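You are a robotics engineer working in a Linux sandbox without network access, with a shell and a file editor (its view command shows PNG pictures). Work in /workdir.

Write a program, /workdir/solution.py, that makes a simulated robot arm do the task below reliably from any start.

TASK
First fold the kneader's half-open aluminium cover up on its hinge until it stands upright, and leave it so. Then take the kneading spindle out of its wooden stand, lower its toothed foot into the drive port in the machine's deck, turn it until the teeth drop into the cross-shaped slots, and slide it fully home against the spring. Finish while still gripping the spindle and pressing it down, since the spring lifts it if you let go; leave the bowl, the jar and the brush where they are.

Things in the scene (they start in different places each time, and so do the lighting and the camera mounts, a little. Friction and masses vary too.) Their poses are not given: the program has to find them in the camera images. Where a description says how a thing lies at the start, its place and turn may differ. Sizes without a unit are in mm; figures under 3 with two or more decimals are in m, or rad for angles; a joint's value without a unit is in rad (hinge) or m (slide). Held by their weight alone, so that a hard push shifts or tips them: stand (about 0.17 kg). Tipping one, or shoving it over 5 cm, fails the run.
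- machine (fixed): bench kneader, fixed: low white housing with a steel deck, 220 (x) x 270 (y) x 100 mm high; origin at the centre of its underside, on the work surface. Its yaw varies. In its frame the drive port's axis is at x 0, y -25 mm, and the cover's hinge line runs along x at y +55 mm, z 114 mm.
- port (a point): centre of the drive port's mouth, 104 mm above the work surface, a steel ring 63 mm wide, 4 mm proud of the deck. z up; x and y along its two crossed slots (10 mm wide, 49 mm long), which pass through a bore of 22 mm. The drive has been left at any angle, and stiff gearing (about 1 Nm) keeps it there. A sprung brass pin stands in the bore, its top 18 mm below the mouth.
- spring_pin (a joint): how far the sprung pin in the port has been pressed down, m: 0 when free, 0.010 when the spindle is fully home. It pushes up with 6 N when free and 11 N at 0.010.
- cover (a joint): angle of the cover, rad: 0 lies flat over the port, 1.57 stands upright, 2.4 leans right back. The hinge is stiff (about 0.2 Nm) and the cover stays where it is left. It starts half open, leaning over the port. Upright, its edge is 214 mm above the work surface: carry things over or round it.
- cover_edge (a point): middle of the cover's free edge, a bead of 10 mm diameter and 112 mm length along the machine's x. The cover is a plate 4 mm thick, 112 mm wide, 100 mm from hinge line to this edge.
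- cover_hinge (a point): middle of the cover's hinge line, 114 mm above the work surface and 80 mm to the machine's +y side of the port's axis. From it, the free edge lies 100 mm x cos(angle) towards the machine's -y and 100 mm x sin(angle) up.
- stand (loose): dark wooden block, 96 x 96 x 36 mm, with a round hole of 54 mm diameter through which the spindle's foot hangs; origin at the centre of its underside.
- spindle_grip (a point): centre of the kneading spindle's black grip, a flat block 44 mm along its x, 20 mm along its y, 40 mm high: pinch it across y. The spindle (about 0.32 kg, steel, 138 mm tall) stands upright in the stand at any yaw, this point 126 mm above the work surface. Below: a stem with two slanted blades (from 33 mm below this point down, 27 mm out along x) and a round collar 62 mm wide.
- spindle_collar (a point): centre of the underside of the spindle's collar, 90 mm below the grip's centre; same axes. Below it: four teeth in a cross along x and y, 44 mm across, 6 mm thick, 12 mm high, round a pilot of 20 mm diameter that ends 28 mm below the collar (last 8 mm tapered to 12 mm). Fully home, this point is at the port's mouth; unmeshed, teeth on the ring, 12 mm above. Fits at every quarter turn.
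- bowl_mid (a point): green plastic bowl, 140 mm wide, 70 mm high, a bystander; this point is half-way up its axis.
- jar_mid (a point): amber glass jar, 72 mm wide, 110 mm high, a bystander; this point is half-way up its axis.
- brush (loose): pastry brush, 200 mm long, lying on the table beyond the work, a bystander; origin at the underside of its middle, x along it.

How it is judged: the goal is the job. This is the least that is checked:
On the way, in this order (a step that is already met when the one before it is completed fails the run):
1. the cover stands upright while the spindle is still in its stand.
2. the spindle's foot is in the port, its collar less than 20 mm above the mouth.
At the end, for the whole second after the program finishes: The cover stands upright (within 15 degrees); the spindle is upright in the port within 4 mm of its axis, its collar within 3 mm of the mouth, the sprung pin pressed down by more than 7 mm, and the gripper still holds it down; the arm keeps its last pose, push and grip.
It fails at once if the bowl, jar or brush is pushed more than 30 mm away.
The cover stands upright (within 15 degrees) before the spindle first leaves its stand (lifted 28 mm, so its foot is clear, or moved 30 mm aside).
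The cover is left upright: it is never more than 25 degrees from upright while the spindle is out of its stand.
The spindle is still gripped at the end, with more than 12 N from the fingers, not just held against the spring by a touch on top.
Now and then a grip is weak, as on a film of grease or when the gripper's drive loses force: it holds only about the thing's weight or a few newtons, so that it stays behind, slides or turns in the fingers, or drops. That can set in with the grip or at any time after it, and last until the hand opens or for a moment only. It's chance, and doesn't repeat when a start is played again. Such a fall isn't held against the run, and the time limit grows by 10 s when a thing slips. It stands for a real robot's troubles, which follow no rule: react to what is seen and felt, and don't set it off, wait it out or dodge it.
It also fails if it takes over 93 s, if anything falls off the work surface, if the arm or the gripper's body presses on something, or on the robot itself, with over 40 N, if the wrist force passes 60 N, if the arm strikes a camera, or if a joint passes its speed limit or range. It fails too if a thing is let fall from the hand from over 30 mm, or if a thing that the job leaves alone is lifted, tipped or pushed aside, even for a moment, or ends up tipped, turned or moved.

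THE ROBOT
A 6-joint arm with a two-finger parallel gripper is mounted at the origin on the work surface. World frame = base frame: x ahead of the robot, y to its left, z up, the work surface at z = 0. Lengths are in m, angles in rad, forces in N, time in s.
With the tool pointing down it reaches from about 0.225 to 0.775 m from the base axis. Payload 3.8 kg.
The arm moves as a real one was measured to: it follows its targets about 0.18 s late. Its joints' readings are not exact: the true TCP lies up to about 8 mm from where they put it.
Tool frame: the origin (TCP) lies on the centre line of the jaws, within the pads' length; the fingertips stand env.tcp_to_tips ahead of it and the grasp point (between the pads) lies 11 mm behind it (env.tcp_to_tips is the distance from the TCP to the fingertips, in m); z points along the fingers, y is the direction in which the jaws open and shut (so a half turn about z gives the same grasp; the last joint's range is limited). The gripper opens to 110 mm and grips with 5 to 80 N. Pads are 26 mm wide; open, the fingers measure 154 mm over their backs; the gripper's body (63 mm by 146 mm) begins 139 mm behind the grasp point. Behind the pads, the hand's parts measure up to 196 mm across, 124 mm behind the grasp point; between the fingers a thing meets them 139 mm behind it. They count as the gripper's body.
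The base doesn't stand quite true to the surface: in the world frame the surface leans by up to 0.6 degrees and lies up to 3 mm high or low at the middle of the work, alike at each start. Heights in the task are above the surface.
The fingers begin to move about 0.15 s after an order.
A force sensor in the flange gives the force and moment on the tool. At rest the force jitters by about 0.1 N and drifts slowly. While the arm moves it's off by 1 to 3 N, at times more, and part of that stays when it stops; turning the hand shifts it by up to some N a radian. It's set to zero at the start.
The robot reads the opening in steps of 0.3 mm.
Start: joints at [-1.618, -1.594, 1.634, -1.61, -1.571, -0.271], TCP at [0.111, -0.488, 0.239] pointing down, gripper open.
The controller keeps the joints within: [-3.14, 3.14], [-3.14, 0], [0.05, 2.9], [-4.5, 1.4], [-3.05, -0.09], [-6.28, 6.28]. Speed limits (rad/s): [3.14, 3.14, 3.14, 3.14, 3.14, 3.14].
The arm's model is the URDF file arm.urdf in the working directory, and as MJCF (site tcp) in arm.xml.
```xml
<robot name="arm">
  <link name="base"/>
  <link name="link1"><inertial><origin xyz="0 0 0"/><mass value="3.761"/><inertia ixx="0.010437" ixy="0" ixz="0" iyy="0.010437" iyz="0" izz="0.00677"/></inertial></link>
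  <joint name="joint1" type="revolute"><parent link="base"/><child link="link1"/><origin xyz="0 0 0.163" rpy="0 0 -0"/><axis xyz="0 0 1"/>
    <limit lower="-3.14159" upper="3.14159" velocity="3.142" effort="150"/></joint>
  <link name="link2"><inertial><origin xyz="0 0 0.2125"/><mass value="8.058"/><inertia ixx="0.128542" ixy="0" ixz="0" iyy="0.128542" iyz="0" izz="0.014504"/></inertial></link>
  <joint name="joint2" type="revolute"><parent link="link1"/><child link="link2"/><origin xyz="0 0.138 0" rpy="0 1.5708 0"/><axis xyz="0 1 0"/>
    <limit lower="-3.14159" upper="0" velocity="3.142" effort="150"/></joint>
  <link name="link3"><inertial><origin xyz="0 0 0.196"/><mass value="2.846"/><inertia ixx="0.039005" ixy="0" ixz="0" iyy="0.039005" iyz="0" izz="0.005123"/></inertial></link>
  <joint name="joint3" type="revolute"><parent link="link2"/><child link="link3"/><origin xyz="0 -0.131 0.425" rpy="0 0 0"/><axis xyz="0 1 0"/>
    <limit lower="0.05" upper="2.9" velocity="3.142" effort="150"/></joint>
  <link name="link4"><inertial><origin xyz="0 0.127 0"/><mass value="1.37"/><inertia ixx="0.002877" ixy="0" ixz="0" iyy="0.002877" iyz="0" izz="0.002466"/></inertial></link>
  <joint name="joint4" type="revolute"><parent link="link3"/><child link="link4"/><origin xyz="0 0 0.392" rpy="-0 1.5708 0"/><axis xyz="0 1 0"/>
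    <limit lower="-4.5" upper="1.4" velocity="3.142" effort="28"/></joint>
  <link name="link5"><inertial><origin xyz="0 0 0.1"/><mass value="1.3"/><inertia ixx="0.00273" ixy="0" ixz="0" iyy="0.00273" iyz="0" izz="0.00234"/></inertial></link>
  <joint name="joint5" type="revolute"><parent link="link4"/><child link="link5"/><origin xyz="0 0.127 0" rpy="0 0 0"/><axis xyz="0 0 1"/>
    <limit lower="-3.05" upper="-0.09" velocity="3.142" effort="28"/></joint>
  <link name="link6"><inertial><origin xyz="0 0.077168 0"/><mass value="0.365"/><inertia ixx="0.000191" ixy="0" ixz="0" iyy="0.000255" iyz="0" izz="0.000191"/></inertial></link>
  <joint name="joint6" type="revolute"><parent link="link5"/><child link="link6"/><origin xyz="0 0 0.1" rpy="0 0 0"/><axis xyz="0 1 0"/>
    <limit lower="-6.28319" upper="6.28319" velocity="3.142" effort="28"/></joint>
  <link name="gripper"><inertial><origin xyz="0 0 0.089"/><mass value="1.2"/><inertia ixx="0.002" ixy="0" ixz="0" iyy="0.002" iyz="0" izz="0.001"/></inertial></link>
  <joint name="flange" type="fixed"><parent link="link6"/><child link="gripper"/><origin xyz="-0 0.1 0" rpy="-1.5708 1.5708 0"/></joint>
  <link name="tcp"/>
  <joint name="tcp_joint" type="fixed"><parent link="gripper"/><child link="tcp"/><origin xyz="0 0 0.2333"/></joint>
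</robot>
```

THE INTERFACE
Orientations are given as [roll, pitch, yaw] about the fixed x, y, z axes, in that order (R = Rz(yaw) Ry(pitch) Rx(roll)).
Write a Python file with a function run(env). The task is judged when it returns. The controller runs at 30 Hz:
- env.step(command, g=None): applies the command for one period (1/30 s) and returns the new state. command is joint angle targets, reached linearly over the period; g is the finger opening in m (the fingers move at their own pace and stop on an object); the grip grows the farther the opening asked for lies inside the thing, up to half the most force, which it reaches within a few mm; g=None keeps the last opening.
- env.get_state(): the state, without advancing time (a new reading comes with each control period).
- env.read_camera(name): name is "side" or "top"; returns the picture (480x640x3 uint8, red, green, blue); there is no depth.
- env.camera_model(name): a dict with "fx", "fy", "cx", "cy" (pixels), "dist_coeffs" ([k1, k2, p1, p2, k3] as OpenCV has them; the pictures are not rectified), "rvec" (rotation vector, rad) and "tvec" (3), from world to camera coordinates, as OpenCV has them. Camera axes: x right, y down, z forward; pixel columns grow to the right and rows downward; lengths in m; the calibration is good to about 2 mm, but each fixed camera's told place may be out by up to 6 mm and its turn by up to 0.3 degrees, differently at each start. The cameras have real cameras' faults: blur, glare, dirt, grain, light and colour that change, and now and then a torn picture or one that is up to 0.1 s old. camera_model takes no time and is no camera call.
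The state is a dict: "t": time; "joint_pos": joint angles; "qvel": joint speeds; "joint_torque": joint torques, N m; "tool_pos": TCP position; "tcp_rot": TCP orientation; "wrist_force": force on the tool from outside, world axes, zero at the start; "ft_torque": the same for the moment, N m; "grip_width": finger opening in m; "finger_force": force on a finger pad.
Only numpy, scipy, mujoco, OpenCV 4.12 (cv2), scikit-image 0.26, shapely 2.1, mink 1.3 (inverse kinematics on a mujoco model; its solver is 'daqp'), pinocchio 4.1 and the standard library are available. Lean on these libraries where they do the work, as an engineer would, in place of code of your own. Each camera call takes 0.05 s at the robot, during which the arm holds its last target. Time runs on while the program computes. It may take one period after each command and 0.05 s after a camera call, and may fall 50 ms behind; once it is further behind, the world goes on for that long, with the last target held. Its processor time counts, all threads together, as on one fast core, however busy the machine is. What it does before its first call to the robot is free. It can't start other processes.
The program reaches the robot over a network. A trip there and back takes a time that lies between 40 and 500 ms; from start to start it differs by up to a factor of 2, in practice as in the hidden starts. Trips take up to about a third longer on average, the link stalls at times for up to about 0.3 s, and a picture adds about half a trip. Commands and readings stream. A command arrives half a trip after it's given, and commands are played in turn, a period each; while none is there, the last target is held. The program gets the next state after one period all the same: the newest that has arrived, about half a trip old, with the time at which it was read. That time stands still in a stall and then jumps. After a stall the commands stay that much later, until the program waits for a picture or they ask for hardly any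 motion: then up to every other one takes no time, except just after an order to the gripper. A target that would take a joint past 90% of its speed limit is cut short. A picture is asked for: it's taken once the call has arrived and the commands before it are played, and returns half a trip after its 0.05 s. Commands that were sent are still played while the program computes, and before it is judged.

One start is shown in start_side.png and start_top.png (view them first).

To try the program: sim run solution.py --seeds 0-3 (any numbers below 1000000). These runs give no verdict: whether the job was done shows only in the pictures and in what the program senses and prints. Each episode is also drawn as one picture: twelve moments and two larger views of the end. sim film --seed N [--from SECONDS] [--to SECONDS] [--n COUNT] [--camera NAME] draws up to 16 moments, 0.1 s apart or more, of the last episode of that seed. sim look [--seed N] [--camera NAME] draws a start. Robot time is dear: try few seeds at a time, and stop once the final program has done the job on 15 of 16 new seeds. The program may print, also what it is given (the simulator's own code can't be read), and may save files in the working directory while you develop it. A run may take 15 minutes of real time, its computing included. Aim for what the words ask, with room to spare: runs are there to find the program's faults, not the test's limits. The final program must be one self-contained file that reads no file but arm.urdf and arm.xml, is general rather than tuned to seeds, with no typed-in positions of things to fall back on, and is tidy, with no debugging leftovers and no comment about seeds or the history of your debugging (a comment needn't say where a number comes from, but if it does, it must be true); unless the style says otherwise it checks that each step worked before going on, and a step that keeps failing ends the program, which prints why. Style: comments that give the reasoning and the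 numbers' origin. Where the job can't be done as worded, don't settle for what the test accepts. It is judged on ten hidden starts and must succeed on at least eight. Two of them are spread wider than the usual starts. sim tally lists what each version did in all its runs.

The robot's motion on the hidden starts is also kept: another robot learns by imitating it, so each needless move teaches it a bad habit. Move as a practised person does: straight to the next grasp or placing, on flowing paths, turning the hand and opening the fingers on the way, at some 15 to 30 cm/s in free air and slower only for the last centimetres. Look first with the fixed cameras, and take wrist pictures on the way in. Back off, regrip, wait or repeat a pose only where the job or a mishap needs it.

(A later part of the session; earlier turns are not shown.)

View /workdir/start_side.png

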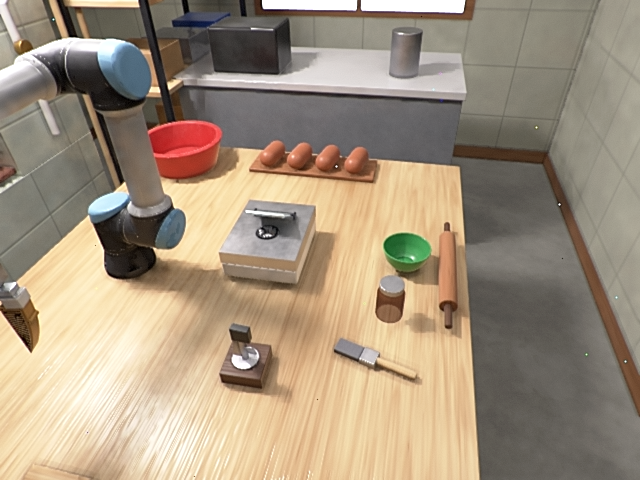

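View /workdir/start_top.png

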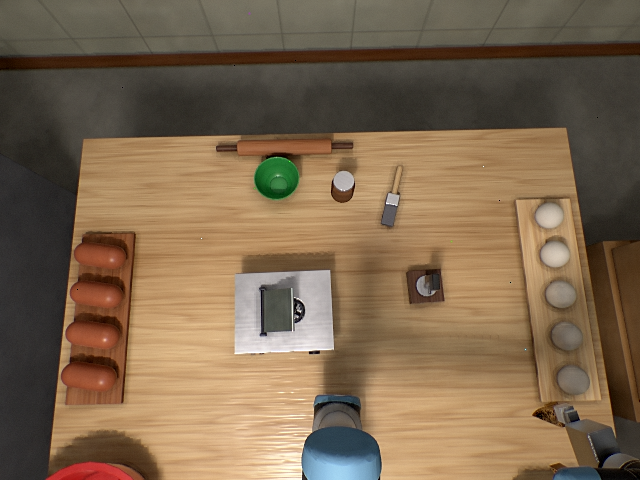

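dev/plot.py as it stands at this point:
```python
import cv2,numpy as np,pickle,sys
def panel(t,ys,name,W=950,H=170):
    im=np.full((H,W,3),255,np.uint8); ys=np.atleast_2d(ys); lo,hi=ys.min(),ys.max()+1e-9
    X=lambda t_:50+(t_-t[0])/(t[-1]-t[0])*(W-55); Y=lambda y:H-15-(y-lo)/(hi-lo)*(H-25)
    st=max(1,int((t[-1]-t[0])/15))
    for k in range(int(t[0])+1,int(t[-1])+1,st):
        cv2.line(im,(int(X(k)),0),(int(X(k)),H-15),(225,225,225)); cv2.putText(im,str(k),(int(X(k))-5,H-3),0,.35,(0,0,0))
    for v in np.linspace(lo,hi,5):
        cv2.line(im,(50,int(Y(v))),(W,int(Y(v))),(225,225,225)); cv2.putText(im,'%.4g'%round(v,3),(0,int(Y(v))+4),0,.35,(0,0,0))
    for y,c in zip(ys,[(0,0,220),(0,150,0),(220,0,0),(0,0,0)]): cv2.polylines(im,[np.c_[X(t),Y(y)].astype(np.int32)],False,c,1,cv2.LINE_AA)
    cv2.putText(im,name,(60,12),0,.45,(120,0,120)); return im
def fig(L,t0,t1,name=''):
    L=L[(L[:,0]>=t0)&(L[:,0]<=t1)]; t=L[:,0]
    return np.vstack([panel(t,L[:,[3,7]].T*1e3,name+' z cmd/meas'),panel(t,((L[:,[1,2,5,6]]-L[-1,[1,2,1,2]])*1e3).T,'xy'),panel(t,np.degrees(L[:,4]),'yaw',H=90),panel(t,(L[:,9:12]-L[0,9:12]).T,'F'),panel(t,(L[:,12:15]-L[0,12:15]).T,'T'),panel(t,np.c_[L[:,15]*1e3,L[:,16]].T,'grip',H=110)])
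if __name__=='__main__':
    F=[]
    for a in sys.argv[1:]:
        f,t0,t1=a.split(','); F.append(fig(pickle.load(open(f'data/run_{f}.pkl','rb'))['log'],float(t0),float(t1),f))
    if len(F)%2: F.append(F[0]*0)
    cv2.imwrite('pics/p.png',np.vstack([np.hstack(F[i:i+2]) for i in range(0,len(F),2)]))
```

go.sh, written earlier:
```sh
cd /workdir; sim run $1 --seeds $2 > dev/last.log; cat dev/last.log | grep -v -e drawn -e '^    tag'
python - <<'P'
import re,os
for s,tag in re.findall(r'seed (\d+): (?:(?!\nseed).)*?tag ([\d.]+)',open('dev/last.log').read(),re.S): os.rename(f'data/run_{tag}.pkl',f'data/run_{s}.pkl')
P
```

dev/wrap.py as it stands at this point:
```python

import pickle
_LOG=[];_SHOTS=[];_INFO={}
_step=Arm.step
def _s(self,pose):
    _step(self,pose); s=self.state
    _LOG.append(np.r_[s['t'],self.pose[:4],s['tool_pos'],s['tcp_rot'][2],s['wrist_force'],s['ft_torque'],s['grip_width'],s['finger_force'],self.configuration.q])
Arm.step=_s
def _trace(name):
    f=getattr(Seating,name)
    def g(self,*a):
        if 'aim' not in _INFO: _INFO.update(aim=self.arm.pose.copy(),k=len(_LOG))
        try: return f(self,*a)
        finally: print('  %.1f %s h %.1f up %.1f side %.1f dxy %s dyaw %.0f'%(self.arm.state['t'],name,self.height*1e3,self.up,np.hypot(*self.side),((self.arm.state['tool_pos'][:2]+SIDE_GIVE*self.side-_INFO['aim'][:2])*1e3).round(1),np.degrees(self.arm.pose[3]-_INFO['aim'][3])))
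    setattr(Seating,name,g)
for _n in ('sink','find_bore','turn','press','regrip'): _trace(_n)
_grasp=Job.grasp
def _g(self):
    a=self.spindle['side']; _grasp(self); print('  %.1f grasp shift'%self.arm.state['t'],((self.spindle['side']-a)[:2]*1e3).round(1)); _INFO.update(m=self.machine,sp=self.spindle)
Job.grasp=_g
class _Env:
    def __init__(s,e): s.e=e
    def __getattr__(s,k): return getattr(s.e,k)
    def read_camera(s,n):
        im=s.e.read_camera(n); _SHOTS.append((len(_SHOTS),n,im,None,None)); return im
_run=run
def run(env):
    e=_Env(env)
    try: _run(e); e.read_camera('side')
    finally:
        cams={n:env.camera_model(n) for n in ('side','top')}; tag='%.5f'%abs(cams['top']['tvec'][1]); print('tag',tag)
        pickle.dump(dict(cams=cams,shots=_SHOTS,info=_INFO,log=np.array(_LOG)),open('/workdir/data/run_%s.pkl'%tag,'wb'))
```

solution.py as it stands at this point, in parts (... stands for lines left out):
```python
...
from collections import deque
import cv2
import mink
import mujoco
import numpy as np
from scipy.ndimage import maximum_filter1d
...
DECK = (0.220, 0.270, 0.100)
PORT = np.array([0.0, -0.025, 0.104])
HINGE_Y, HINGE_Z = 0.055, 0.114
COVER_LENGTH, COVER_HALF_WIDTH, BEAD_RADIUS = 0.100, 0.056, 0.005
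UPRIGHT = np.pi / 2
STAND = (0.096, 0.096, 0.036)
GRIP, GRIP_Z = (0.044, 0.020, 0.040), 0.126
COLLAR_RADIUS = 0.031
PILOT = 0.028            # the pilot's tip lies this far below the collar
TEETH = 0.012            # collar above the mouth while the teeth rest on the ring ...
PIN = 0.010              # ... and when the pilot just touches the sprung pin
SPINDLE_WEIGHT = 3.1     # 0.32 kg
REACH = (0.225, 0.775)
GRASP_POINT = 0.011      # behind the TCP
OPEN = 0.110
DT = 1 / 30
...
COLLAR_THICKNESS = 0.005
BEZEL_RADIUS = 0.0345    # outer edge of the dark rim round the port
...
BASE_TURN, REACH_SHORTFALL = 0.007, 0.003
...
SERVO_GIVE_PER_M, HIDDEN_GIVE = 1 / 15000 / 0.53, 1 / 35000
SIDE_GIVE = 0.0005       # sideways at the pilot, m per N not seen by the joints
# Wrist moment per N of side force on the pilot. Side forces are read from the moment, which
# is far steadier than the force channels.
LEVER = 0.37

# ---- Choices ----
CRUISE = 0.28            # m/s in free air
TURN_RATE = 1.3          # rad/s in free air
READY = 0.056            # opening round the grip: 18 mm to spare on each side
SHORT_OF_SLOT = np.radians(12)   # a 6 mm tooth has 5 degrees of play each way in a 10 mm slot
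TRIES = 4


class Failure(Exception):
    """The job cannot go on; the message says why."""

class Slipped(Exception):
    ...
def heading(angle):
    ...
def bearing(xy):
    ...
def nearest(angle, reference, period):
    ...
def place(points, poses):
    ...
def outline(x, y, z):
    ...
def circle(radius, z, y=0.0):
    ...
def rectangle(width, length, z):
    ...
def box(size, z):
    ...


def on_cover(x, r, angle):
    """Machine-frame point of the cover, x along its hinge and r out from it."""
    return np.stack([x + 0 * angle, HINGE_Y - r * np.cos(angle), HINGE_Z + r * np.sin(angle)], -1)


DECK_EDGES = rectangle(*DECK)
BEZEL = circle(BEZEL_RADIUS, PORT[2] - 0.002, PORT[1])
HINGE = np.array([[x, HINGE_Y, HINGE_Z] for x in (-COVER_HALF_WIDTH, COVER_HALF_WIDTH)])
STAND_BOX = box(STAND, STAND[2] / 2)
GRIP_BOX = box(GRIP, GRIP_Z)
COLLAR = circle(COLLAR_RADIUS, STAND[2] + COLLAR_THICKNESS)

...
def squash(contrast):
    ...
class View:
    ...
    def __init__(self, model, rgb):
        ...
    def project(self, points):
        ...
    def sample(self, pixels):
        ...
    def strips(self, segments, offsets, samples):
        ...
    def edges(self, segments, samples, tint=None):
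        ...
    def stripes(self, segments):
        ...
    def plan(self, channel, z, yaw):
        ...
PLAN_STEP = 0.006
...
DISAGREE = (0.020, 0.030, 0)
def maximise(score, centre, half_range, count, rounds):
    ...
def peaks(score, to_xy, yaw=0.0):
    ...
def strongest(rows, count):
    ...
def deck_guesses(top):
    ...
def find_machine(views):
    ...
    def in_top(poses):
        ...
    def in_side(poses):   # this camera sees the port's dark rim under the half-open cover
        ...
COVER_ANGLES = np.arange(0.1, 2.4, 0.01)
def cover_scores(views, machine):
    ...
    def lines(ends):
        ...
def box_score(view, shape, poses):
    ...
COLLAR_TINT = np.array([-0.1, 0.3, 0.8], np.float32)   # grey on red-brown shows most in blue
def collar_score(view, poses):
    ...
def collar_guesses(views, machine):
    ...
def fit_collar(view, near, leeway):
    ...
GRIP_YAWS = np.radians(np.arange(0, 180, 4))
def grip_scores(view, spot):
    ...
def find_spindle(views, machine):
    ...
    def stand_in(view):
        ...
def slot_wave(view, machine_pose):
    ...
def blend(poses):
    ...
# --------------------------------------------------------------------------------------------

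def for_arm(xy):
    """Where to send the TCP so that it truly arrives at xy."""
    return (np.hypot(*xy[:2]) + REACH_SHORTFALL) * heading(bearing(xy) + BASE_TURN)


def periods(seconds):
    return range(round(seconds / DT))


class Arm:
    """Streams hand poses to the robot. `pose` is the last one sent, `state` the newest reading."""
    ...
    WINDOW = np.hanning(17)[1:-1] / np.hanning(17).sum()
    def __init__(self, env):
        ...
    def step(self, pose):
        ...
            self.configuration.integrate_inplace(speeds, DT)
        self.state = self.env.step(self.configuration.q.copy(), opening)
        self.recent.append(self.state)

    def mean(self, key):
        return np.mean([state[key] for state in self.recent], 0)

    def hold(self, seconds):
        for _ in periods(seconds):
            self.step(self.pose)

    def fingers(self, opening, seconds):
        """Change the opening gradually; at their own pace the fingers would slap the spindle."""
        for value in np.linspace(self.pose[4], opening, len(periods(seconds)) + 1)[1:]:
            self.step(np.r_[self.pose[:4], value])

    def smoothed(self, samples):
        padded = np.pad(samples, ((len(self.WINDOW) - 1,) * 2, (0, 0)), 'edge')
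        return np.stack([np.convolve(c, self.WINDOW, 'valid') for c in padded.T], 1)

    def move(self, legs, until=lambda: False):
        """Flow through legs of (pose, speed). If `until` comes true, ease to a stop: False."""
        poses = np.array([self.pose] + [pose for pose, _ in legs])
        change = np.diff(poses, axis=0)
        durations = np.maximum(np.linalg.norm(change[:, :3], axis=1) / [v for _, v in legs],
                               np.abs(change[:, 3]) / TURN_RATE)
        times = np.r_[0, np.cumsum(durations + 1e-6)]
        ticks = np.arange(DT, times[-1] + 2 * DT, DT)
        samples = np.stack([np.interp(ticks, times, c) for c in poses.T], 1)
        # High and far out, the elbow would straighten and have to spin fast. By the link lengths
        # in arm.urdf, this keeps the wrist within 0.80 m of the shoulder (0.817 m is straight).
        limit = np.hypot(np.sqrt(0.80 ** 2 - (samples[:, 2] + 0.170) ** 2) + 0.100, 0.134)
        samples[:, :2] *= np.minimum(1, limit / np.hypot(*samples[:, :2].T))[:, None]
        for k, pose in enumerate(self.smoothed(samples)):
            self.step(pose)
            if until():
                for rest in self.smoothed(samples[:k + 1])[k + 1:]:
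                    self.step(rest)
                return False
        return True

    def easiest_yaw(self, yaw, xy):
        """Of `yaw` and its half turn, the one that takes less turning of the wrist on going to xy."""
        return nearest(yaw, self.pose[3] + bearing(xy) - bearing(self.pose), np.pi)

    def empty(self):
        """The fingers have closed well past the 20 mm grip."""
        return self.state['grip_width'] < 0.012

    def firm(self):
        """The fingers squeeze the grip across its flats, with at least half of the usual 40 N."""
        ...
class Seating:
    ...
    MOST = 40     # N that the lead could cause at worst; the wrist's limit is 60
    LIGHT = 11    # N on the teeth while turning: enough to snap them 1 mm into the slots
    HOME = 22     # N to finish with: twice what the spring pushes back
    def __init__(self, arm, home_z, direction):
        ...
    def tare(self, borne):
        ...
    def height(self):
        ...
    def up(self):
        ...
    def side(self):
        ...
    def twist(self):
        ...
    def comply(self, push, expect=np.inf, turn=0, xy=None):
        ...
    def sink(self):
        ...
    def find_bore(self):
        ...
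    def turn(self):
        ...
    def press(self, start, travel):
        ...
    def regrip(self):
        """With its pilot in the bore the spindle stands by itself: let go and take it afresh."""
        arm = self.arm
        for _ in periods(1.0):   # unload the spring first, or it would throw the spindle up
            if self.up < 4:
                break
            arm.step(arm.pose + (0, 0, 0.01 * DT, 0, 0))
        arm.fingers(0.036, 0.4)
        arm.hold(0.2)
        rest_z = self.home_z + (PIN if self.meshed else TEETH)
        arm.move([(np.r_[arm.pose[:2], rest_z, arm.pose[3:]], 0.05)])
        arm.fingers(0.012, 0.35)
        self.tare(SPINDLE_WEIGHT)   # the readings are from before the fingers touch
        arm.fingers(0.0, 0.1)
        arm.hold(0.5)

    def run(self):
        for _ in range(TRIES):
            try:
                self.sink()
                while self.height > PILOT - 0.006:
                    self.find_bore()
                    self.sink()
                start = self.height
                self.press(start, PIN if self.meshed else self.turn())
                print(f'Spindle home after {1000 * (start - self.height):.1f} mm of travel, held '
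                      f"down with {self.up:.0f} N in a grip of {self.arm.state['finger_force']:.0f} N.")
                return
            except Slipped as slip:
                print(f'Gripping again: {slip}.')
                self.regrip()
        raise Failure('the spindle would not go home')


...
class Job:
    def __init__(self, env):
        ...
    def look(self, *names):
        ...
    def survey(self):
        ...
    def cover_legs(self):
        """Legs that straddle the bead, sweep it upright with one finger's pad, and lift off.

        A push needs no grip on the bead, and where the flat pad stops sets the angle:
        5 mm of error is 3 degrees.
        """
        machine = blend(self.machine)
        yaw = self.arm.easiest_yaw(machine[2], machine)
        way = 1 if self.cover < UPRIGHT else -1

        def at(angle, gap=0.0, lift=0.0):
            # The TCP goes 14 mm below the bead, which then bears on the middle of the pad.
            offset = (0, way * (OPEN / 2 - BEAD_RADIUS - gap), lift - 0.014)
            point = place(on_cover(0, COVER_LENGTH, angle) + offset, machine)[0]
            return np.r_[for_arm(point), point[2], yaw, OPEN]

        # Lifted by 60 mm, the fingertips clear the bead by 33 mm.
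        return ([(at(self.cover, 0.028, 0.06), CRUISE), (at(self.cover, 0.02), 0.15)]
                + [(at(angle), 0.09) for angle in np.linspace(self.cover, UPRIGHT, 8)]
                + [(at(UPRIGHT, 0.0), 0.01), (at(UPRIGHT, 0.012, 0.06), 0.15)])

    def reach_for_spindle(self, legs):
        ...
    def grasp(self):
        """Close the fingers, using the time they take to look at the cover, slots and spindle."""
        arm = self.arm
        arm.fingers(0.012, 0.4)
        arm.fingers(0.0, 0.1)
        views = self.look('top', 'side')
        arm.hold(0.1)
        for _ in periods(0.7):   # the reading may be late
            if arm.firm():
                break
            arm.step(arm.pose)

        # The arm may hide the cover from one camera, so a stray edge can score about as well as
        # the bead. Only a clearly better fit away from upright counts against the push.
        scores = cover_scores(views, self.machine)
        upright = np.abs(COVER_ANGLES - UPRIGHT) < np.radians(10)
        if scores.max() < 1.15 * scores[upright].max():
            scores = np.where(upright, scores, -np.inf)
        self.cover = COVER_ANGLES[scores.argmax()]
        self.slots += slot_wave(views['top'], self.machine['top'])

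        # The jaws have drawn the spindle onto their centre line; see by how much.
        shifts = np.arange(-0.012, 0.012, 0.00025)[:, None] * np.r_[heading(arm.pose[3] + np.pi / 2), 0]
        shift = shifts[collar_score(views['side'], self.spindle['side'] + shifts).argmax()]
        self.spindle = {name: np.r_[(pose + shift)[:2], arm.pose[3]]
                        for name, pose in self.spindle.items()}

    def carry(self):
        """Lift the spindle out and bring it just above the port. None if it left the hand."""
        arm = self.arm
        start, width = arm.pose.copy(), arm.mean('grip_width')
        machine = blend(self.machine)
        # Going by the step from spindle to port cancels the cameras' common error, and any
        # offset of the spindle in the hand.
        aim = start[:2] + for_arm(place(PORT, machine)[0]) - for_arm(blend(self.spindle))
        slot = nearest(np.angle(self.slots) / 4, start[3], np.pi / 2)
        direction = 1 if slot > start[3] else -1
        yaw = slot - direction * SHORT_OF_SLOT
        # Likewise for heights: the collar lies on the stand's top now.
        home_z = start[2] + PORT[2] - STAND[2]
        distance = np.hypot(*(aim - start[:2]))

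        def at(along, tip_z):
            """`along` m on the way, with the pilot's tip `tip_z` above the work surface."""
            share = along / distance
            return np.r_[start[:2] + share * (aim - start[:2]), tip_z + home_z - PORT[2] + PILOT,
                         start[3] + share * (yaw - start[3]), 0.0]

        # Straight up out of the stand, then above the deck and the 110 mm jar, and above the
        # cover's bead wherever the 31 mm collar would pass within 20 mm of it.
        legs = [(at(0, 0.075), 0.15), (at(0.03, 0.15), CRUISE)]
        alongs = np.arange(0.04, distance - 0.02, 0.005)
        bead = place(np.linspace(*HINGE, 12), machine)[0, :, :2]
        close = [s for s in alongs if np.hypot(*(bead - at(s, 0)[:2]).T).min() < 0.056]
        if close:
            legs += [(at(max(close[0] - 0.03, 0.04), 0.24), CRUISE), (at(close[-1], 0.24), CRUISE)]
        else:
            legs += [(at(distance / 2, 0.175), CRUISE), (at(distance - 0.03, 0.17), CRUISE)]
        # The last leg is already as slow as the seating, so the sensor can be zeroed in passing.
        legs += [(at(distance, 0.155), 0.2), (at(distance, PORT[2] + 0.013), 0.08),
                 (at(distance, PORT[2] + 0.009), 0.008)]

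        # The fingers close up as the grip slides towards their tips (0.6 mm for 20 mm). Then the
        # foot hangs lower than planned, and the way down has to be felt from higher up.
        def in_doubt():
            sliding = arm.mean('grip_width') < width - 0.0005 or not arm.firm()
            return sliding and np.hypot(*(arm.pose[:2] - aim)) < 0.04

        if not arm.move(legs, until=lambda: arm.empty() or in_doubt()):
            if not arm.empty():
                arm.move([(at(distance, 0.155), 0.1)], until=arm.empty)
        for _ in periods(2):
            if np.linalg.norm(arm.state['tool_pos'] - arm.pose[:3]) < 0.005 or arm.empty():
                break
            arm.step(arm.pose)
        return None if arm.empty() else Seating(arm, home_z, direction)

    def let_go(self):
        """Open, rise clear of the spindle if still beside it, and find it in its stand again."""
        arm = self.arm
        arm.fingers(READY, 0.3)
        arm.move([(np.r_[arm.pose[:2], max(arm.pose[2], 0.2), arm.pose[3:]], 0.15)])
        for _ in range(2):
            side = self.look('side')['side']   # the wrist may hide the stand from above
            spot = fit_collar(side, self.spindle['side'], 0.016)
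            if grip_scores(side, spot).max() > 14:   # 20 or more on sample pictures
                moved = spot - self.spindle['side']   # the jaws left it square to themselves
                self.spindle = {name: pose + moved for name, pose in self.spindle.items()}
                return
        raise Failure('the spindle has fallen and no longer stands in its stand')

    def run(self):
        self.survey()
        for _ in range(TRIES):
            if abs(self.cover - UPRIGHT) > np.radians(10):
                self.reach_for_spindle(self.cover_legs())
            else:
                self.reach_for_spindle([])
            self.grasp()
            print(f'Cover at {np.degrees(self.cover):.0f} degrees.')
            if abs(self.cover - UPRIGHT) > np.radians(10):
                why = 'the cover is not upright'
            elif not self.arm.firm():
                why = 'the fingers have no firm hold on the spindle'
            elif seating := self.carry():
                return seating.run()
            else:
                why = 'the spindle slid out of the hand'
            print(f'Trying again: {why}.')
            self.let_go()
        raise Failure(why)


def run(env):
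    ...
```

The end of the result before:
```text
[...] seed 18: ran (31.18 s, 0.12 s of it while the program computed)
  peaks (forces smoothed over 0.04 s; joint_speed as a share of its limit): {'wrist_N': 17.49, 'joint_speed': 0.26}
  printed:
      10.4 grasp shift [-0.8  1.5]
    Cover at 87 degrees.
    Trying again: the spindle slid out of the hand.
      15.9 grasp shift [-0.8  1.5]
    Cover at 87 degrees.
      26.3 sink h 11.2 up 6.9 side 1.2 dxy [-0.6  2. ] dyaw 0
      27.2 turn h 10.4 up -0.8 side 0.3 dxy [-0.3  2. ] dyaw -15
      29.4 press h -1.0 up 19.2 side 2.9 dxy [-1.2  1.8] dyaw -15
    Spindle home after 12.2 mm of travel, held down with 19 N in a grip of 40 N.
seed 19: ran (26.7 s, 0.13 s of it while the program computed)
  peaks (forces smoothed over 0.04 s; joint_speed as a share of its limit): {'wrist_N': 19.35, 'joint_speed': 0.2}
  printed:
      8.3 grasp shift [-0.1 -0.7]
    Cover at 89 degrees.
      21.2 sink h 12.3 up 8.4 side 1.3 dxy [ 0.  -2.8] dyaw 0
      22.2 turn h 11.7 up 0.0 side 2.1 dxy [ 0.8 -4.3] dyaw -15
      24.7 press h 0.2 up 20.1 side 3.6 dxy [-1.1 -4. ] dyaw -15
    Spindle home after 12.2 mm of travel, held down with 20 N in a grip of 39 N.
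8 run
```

```bash
cd /workdir; python dev/plot.py 12,0,30 13,0,30 18,8,30 16,0,30
```

View /workdir/pics/p.png

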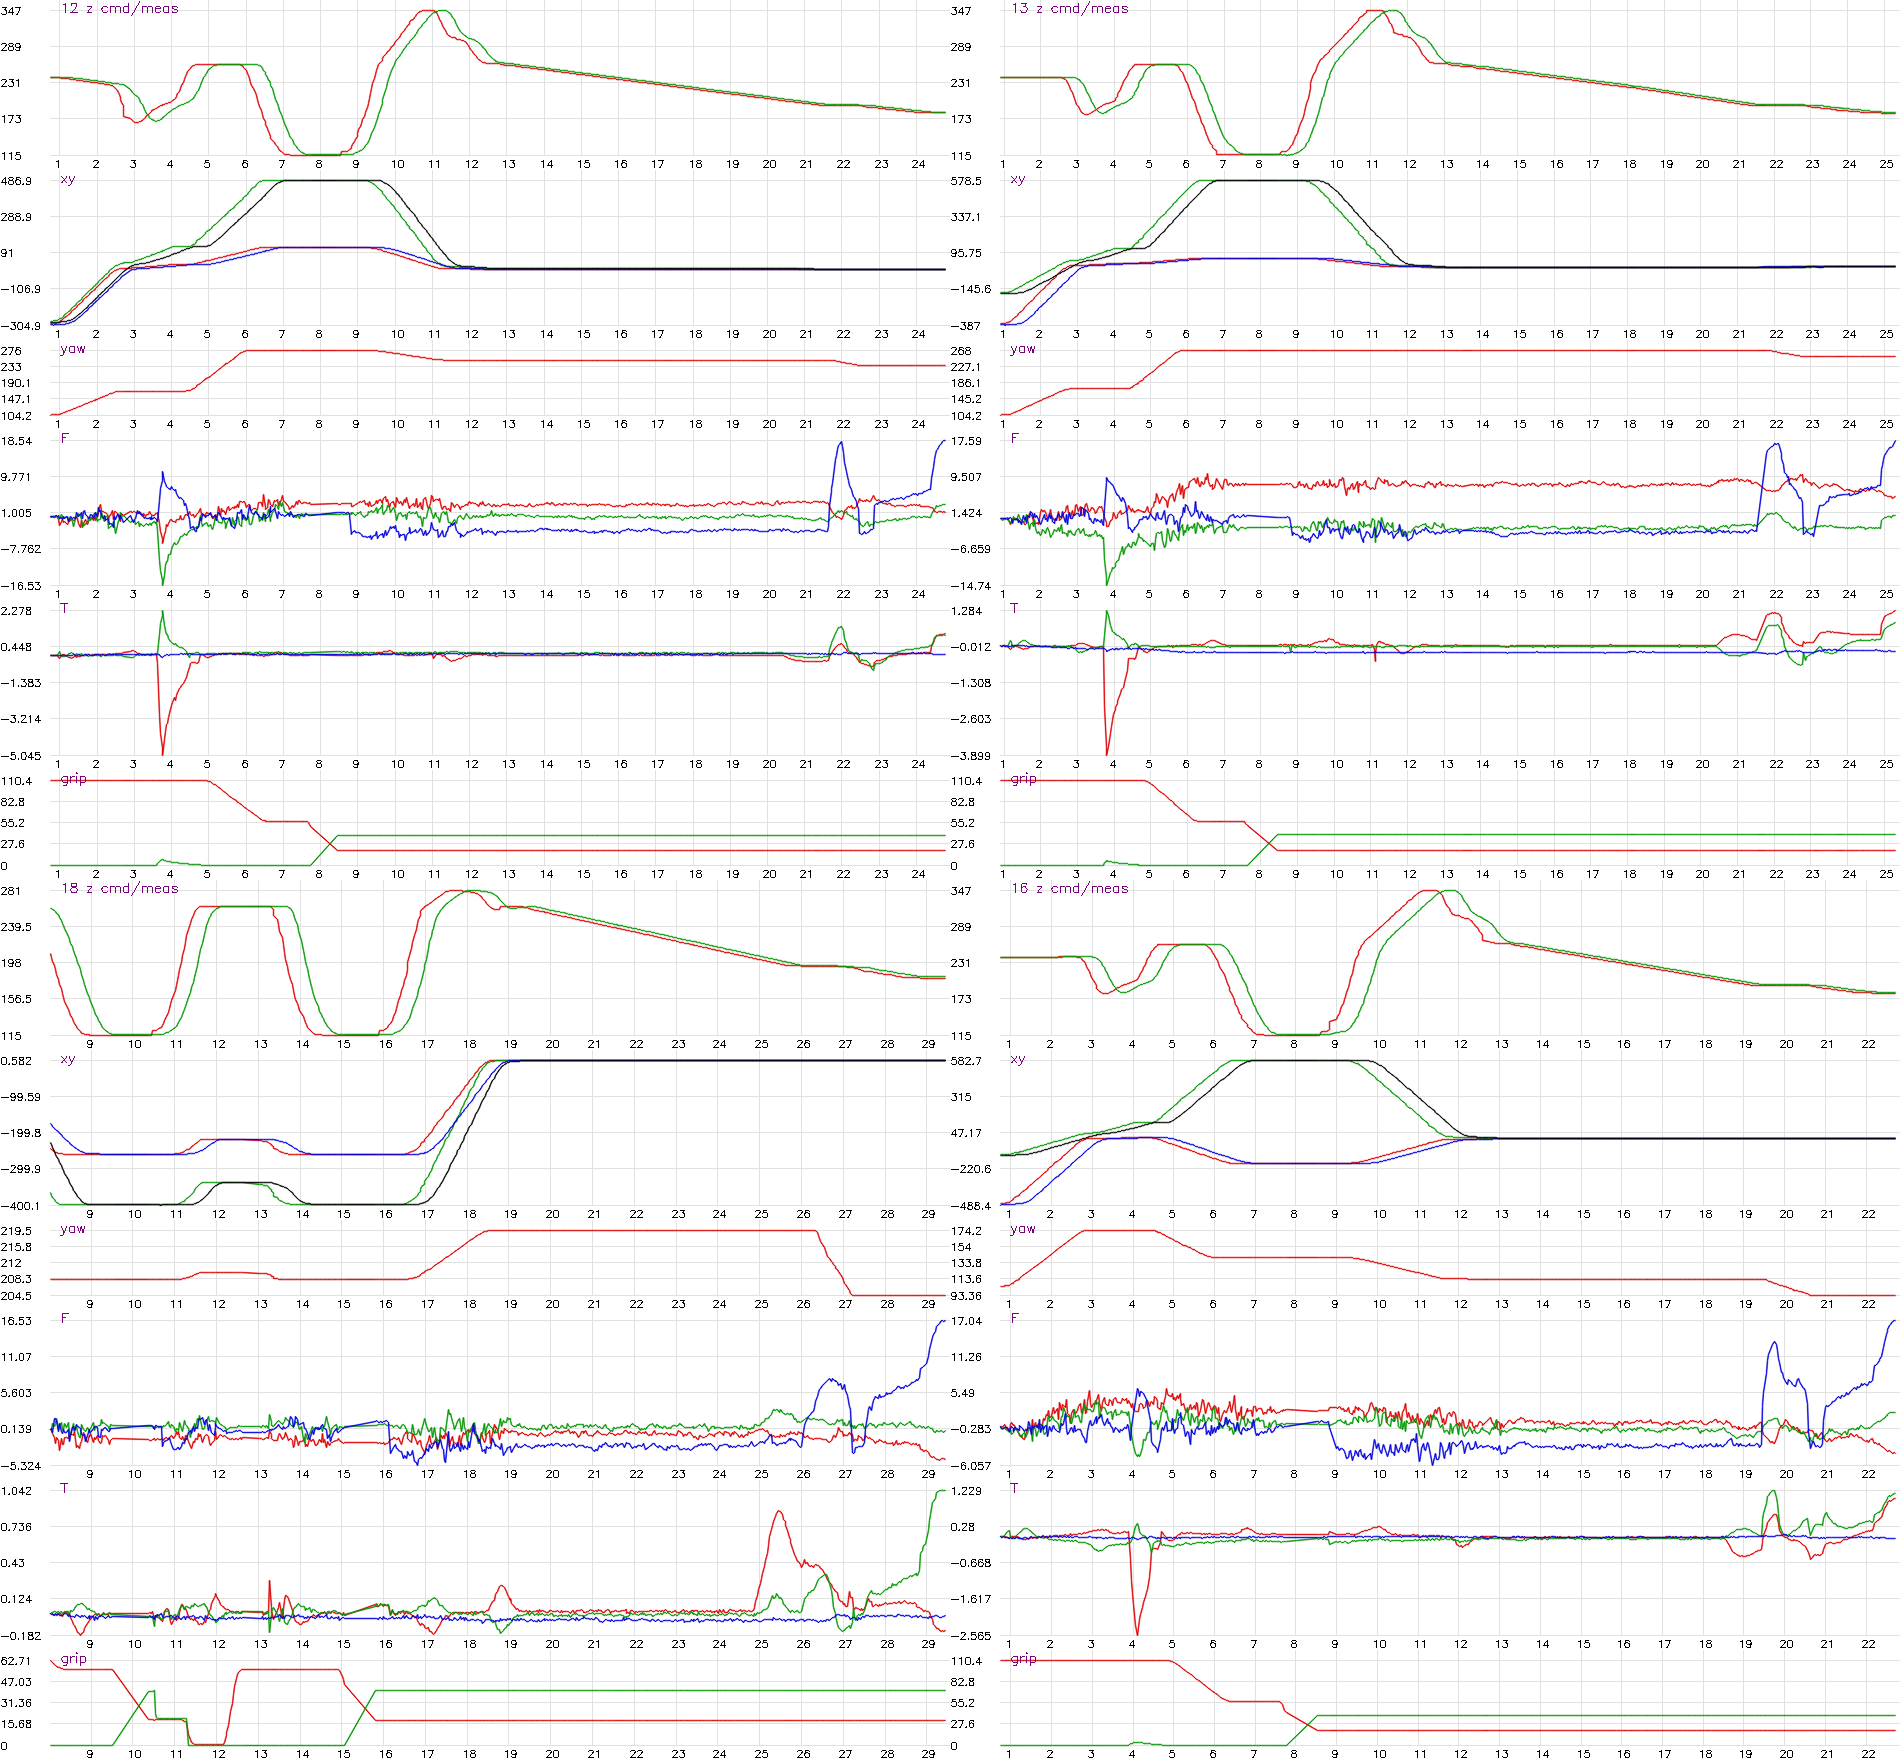

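```bash
cd /workdir; python - <<'E'
s=open('solution.py').read()
def rep(a,b):
    global s
    assert s.count(a)==1,(s.count(a),a); s=s.replace(a,b)
def between(a,b,new):
    global s
    i=s.index(a); j=s.index(b,i); s=s[:i]+new+s[j:]
rep("TURN_RATE = 1.3          # rad/s in free air\n","TURN_RATE = 1.3          # rad/s in free air\nFINGER_RATE = 0.13       # m/s; at their own pace the fingers would slap the spindle\n")
between("    def hold(self, seconds):","    def smoothed(",'''    def wait(self, seconds, until):
        for _ in periods(seconds):
            if until():
                return
            self.step(self.pose)

''')
rep('''        durations = np.maximum(np.linalg.norm(change[:, :3], axis=1) / [v for _, v in legs],
                               np.abs(change[:, 3]) / TURN_RATE)
''','''        durations = np.max([np.linalg.norm(change[:, :3], axis=1) / [speed for _, speed in legs],
                            np.abs(change[:, 3]) / TURN_RATE, np.abs(change[:, 4]) / FINGER_RATE], 0)
''')
between("    def easiest_yaw(","    def empty(","")
rep("def periods(seconds):",'''def easiest_yaw(yaw, xy, start):
    """Of `yaw` and its half turn, the one that turns the wrist less on going from `start` to xy."""
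    return nearest(yaw, start[3] + bearing(xy) - bearing(start), np.pi)


def periods(seconds):''')
between("        arm.fingers(0.036, 0.4)","    def run(self):",'''        xy, yaw = arm.pose[:2], arm.pose[3]
        rest_z = self.home_z + (PIN if self.meshed else TEETH)
        arm.move([(np.r_[arm.pose[:4], 0.036], 0.05), (np.r_[xy, rest_z, yaw, 0.04], 0.05)])
        arm.wait(1.0, arm.arrived)
        self.tare(SPINDLE_WEIGHT)
        arm.move([(np.r_[xy, rest_z, yaw, 0.0], 0.05)])
        arm.wait(1.0, arm.firm)

''')
rep("    def empty(self):",'''    def arrived(self, within=0.001):
        return np.linalg.norm(self.state['tool_pos'] - self.pose[:3]) < within

    def empty(self):''')
between("        yaw = self.arm.easiest_yaw(machine","        # The arm may hide the cover",'''        yaw = easiest_yaw(machine[2], machine, self.arm.pose)
        way = 1 if self.cover < UPRIGHT else -1

        def at(angle, gap, lift):
            """The pad `gap` short of the bead, the TCP `lift` above it; clear of the hinge bar."""
            offset = (0, way * (OPEN / 2 - BEAD_RADIUS - gap), lift)
            point = place(on_cover(0, COVER_LENGTH, angle) + offset, machine)[0]
            return np.r_[for_arm(point), max(point[2], HINGE_Z + 0.024), yaw, OPEN]

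        # Pushed level, a low cover would lock by friction on the pad. So the pad runs up to the
        # bead along the arc's tangent and keeps rising a little faster than the bead does.
        run_up = 0.016
        low = -0.016 - run_up / abs(np.tan(self.cover))
        # The rounding of the path takes about 2 degrees off the sweep's end.
        end = UPRIGHT + way * np.radians(2)
        sweep = zip(np.linspace(self.cover, end, 8), np.linspace(-0.016, -0.008, 8))
        # With the TCP 45 mm above the bead, the fingertips clear it by 32 mm.
        return ([(at(self.cover, 0.03, 0.045), CRUISE),
                 (at(self.cover, run_up + 0.004, low + 0.01), 0.17),
                 (at(self.cover, run_up, low), 0.07)]
                + [(at(angle, 0, lift), 0.09) for angle, lift in sweep]
                + [(at(end, 0.012, 0.045), 0.15)])

    def grasp(self, legs):
        """Go on from `legs` to pinch the spindle; as the grip builds, look at cover and slots."""
        arm = self.arm
        spindle = blend(self.spindle)
        last = legs[-1][0] if legs else arm.pose
        xy, z = for_arm(spindle), GRIP_Z - GRASP_POINT
        yaw = easiest_yaw(spindle[2], xy, last)
        # Stay above the upright cover (219 mm) for most of the way, and come straight down for
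        # the last 40 mm, where the fingertips are beside the grip.
        arm.move(legs + [(np.r_[xy + 0.25 * (last[:2] - xy), 0.25, yaw, READY], CRUISE),
                         (np.r_[xy, z + 0.075, yaw, READY], CRUISE),
                         (np.r_[xy, z + 0.04, yaw, READY], 0.2),
                         (np.r_[xy, z, yaw, READY], 0.1),
                         (np.r_[xy, z, yaw, 0.0], 0.1)])
        views = self.look('top', 'side')
        arm.step(arm.pose)
        arm.wait(0.7, arm.firm)   # a stall in the link may delay the reading

''')
rep("start, width = arm.pose.copy(), arm.mean('grip_width')","start, width = arm.pose.copy(), arm.state['grip_width']")
between("        if not arm.move(legs, until","    def let_go(",'''        if not arm.move(legs, until=lambda: arm.empty() or in_doubt()) and not arm.empty():
            arm.move([(at(distance, 0.15), 0.1)], until=arm.empty)
        arm.wait(2.0, lambda: arm.arrived(0.006) or arm.empty())
        return None if arm.empty() else Seating(arm, home_z, direction)

''')
rep('''        arm.fingers(READY, 0.3)
        arm.move([(np.r_[arm.pose[:2], max(arm.pose[2], 0.2), arm.pose[3:]], 0.15)])
''','''        arm.move([(np.r_[arm.pose[:4], READY], 0.15),
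                  (np.r_[arm.pose[:2], max(arm.pose[2], 0.25), arm.pose[3], READY], 0.2)])
''')
rep('''            if abs(self.cover - UPRIGHT) > np.radians(10):
                self.reach_for_spindle(self.cover_legs())
            else:
                self.reach_for_spindle([])
            self.grasp()
''','''            self.grasp([] if is_upright(self.cover) else self.cover_legs())
''')
rep("            if abs(self.cover - UPRIGHT) > np.radians(10):\n                why","            if not is_upright(self.cover):\n                why")
rep("np.abs(COVER_ANGLES - UPRIGHT) < np.radians(10)","is_upright(COVER_ANGLES)")
rep("DECK_EDGES = rect",'''def is_upright(angle):
    """Within 10 degrees: the 15 allowed, less 5 for the error of seeing it."""
    return np.abs(angle - UPRIGHT) < np.radians(10)


DECK_EDGES = rect''')
open('solution.py','w').write(s)
s=open('dev/wrap.py').read().replace("def _g(self):","def _g(self,l):").replace("_grasp(self);","_grasp(self,l);")
open('dev/wrap.py','w').write(s)
E
cat solution.py dev/wrap.py > dev/ex.py; bash dev/go.sh dev/ex.py 20,35,59,69; python dev/plot.py 20,0,30 35,0,30 59,0,30 69,0,30
```

View /workdir/pics/p.png

```text
seed 20: ran (22.49 s, 0.15 s of it while the program computed)
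  peaks (forces smoothed over 0.04 s; joint_speed as a share of its limit): {'wrist_N': 27.17, 'joint_speed': 0.19}
  printed:
      9.0 grasp shift [-0.5 -6.5]
    Cover at 85 degrees.
      16.2 sink h 15.3 up 7.5 side 0.4 dxy [0.1 0.2] dyaw 0
      17.4 turn h 14.2 up -0.2 side 0.7 dxy [-0.3 -0.3] dyaw -15
      20.4 press h 3.0 up 20.7 side 2.7 dxy [-0.4 -0.3] dyaw -15
    Spindle home after 12.4 mm of travel, held down with 21 N in a grip of 40 N.
seed 35: ran (21.92 s, 0.11 s of it while the program computed)
  peaks (forces smoothed over 0.04 s; joint_speed as a share of its limit): {'wrist_N': 14.89, 'joint_speed': 0.24}
  printed:
      8.8 grasp shift [0.7 0.3]
    Cover at 87 degrees.
      16.9 sink h 13.1 up 8.2 side 1.0 dxy [0.1 0.7] dyaw 0
      17.9 turn h 12.0 up 0.5 side 0.7 dxy [0.5 0.2] dyaw -15
      20.1 press h 0.8 up 18.2 side 2.6 dxy [-0.3  0.7] dyaw -15
    Spindle home after 12.3 mm of travel, held down with 18 N in a grip of 40 N.
seed 59: ran (19.49 s, 0.13 s of it while the program computed)
  peaks (forces smoothed over 0.04 s; joint_speed as a share of its limit): {'wrist_N': 18.06, 'joint_speed': 0.49}
  printed:
      8.0 grasp shift [1.8 0.9]
    Cover at 87 degrees.
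      14.6 sink h 13.1 up 11.8 side 3.1 dxy [-1.   1.5] dyaw 0
      15.7 turn h 12.4 up -0.7 side 0.1 dxy [-0.1  1. ] dyaw -19
      17.8 press h 1.0 up 20.4 side 4.2 dxy [-1.9  2.7] dyaw -19
    Spindle home after 12.1 mm of travel, held down with 20 N in a grip of 39 N.
seed 69: ran (29.48 s, 0.15 s of it while the program computed)
  peaks (forces smoothed over 0.04 s; joint_speed as a share of its limit): {'wrist_N': 19.54, 'joint_speed': 0.29}
  printed:
      10.3 grasp shift [0.5 0. ]
    Cover at 86 degrees.
      17.2 sink h 11.9 up 9.9 side 1.9 dxy [-0.9 -0.1] dyaw 0
      18.1 turn h 11.1 up 0.3 side 0.1 dxy [-0.3 -0.1] dyaw 14
      21.7 press h -3.2 up 10.5 side 1.1 dxy [-0.3 -0.4] dyaw 14
    Gripping again: the fingers slid down the grip.
      24.7 regrip h 10.0 up 3.0 side 0.1 dxy [-0.1 -0.3] dyaw 14
      25.2 sink h 9.8 up 5.8 side 0.7 dxy [-0.3 -0.4] dyaw 14
      27.6 press h -0.3 up 21.1 side 3.9 dxy [-1.6 -0.5] dyaw 14
    Spindle home after 10.1 mm of travel, held down with 21 N in a grip of 40 N.
4 run
```

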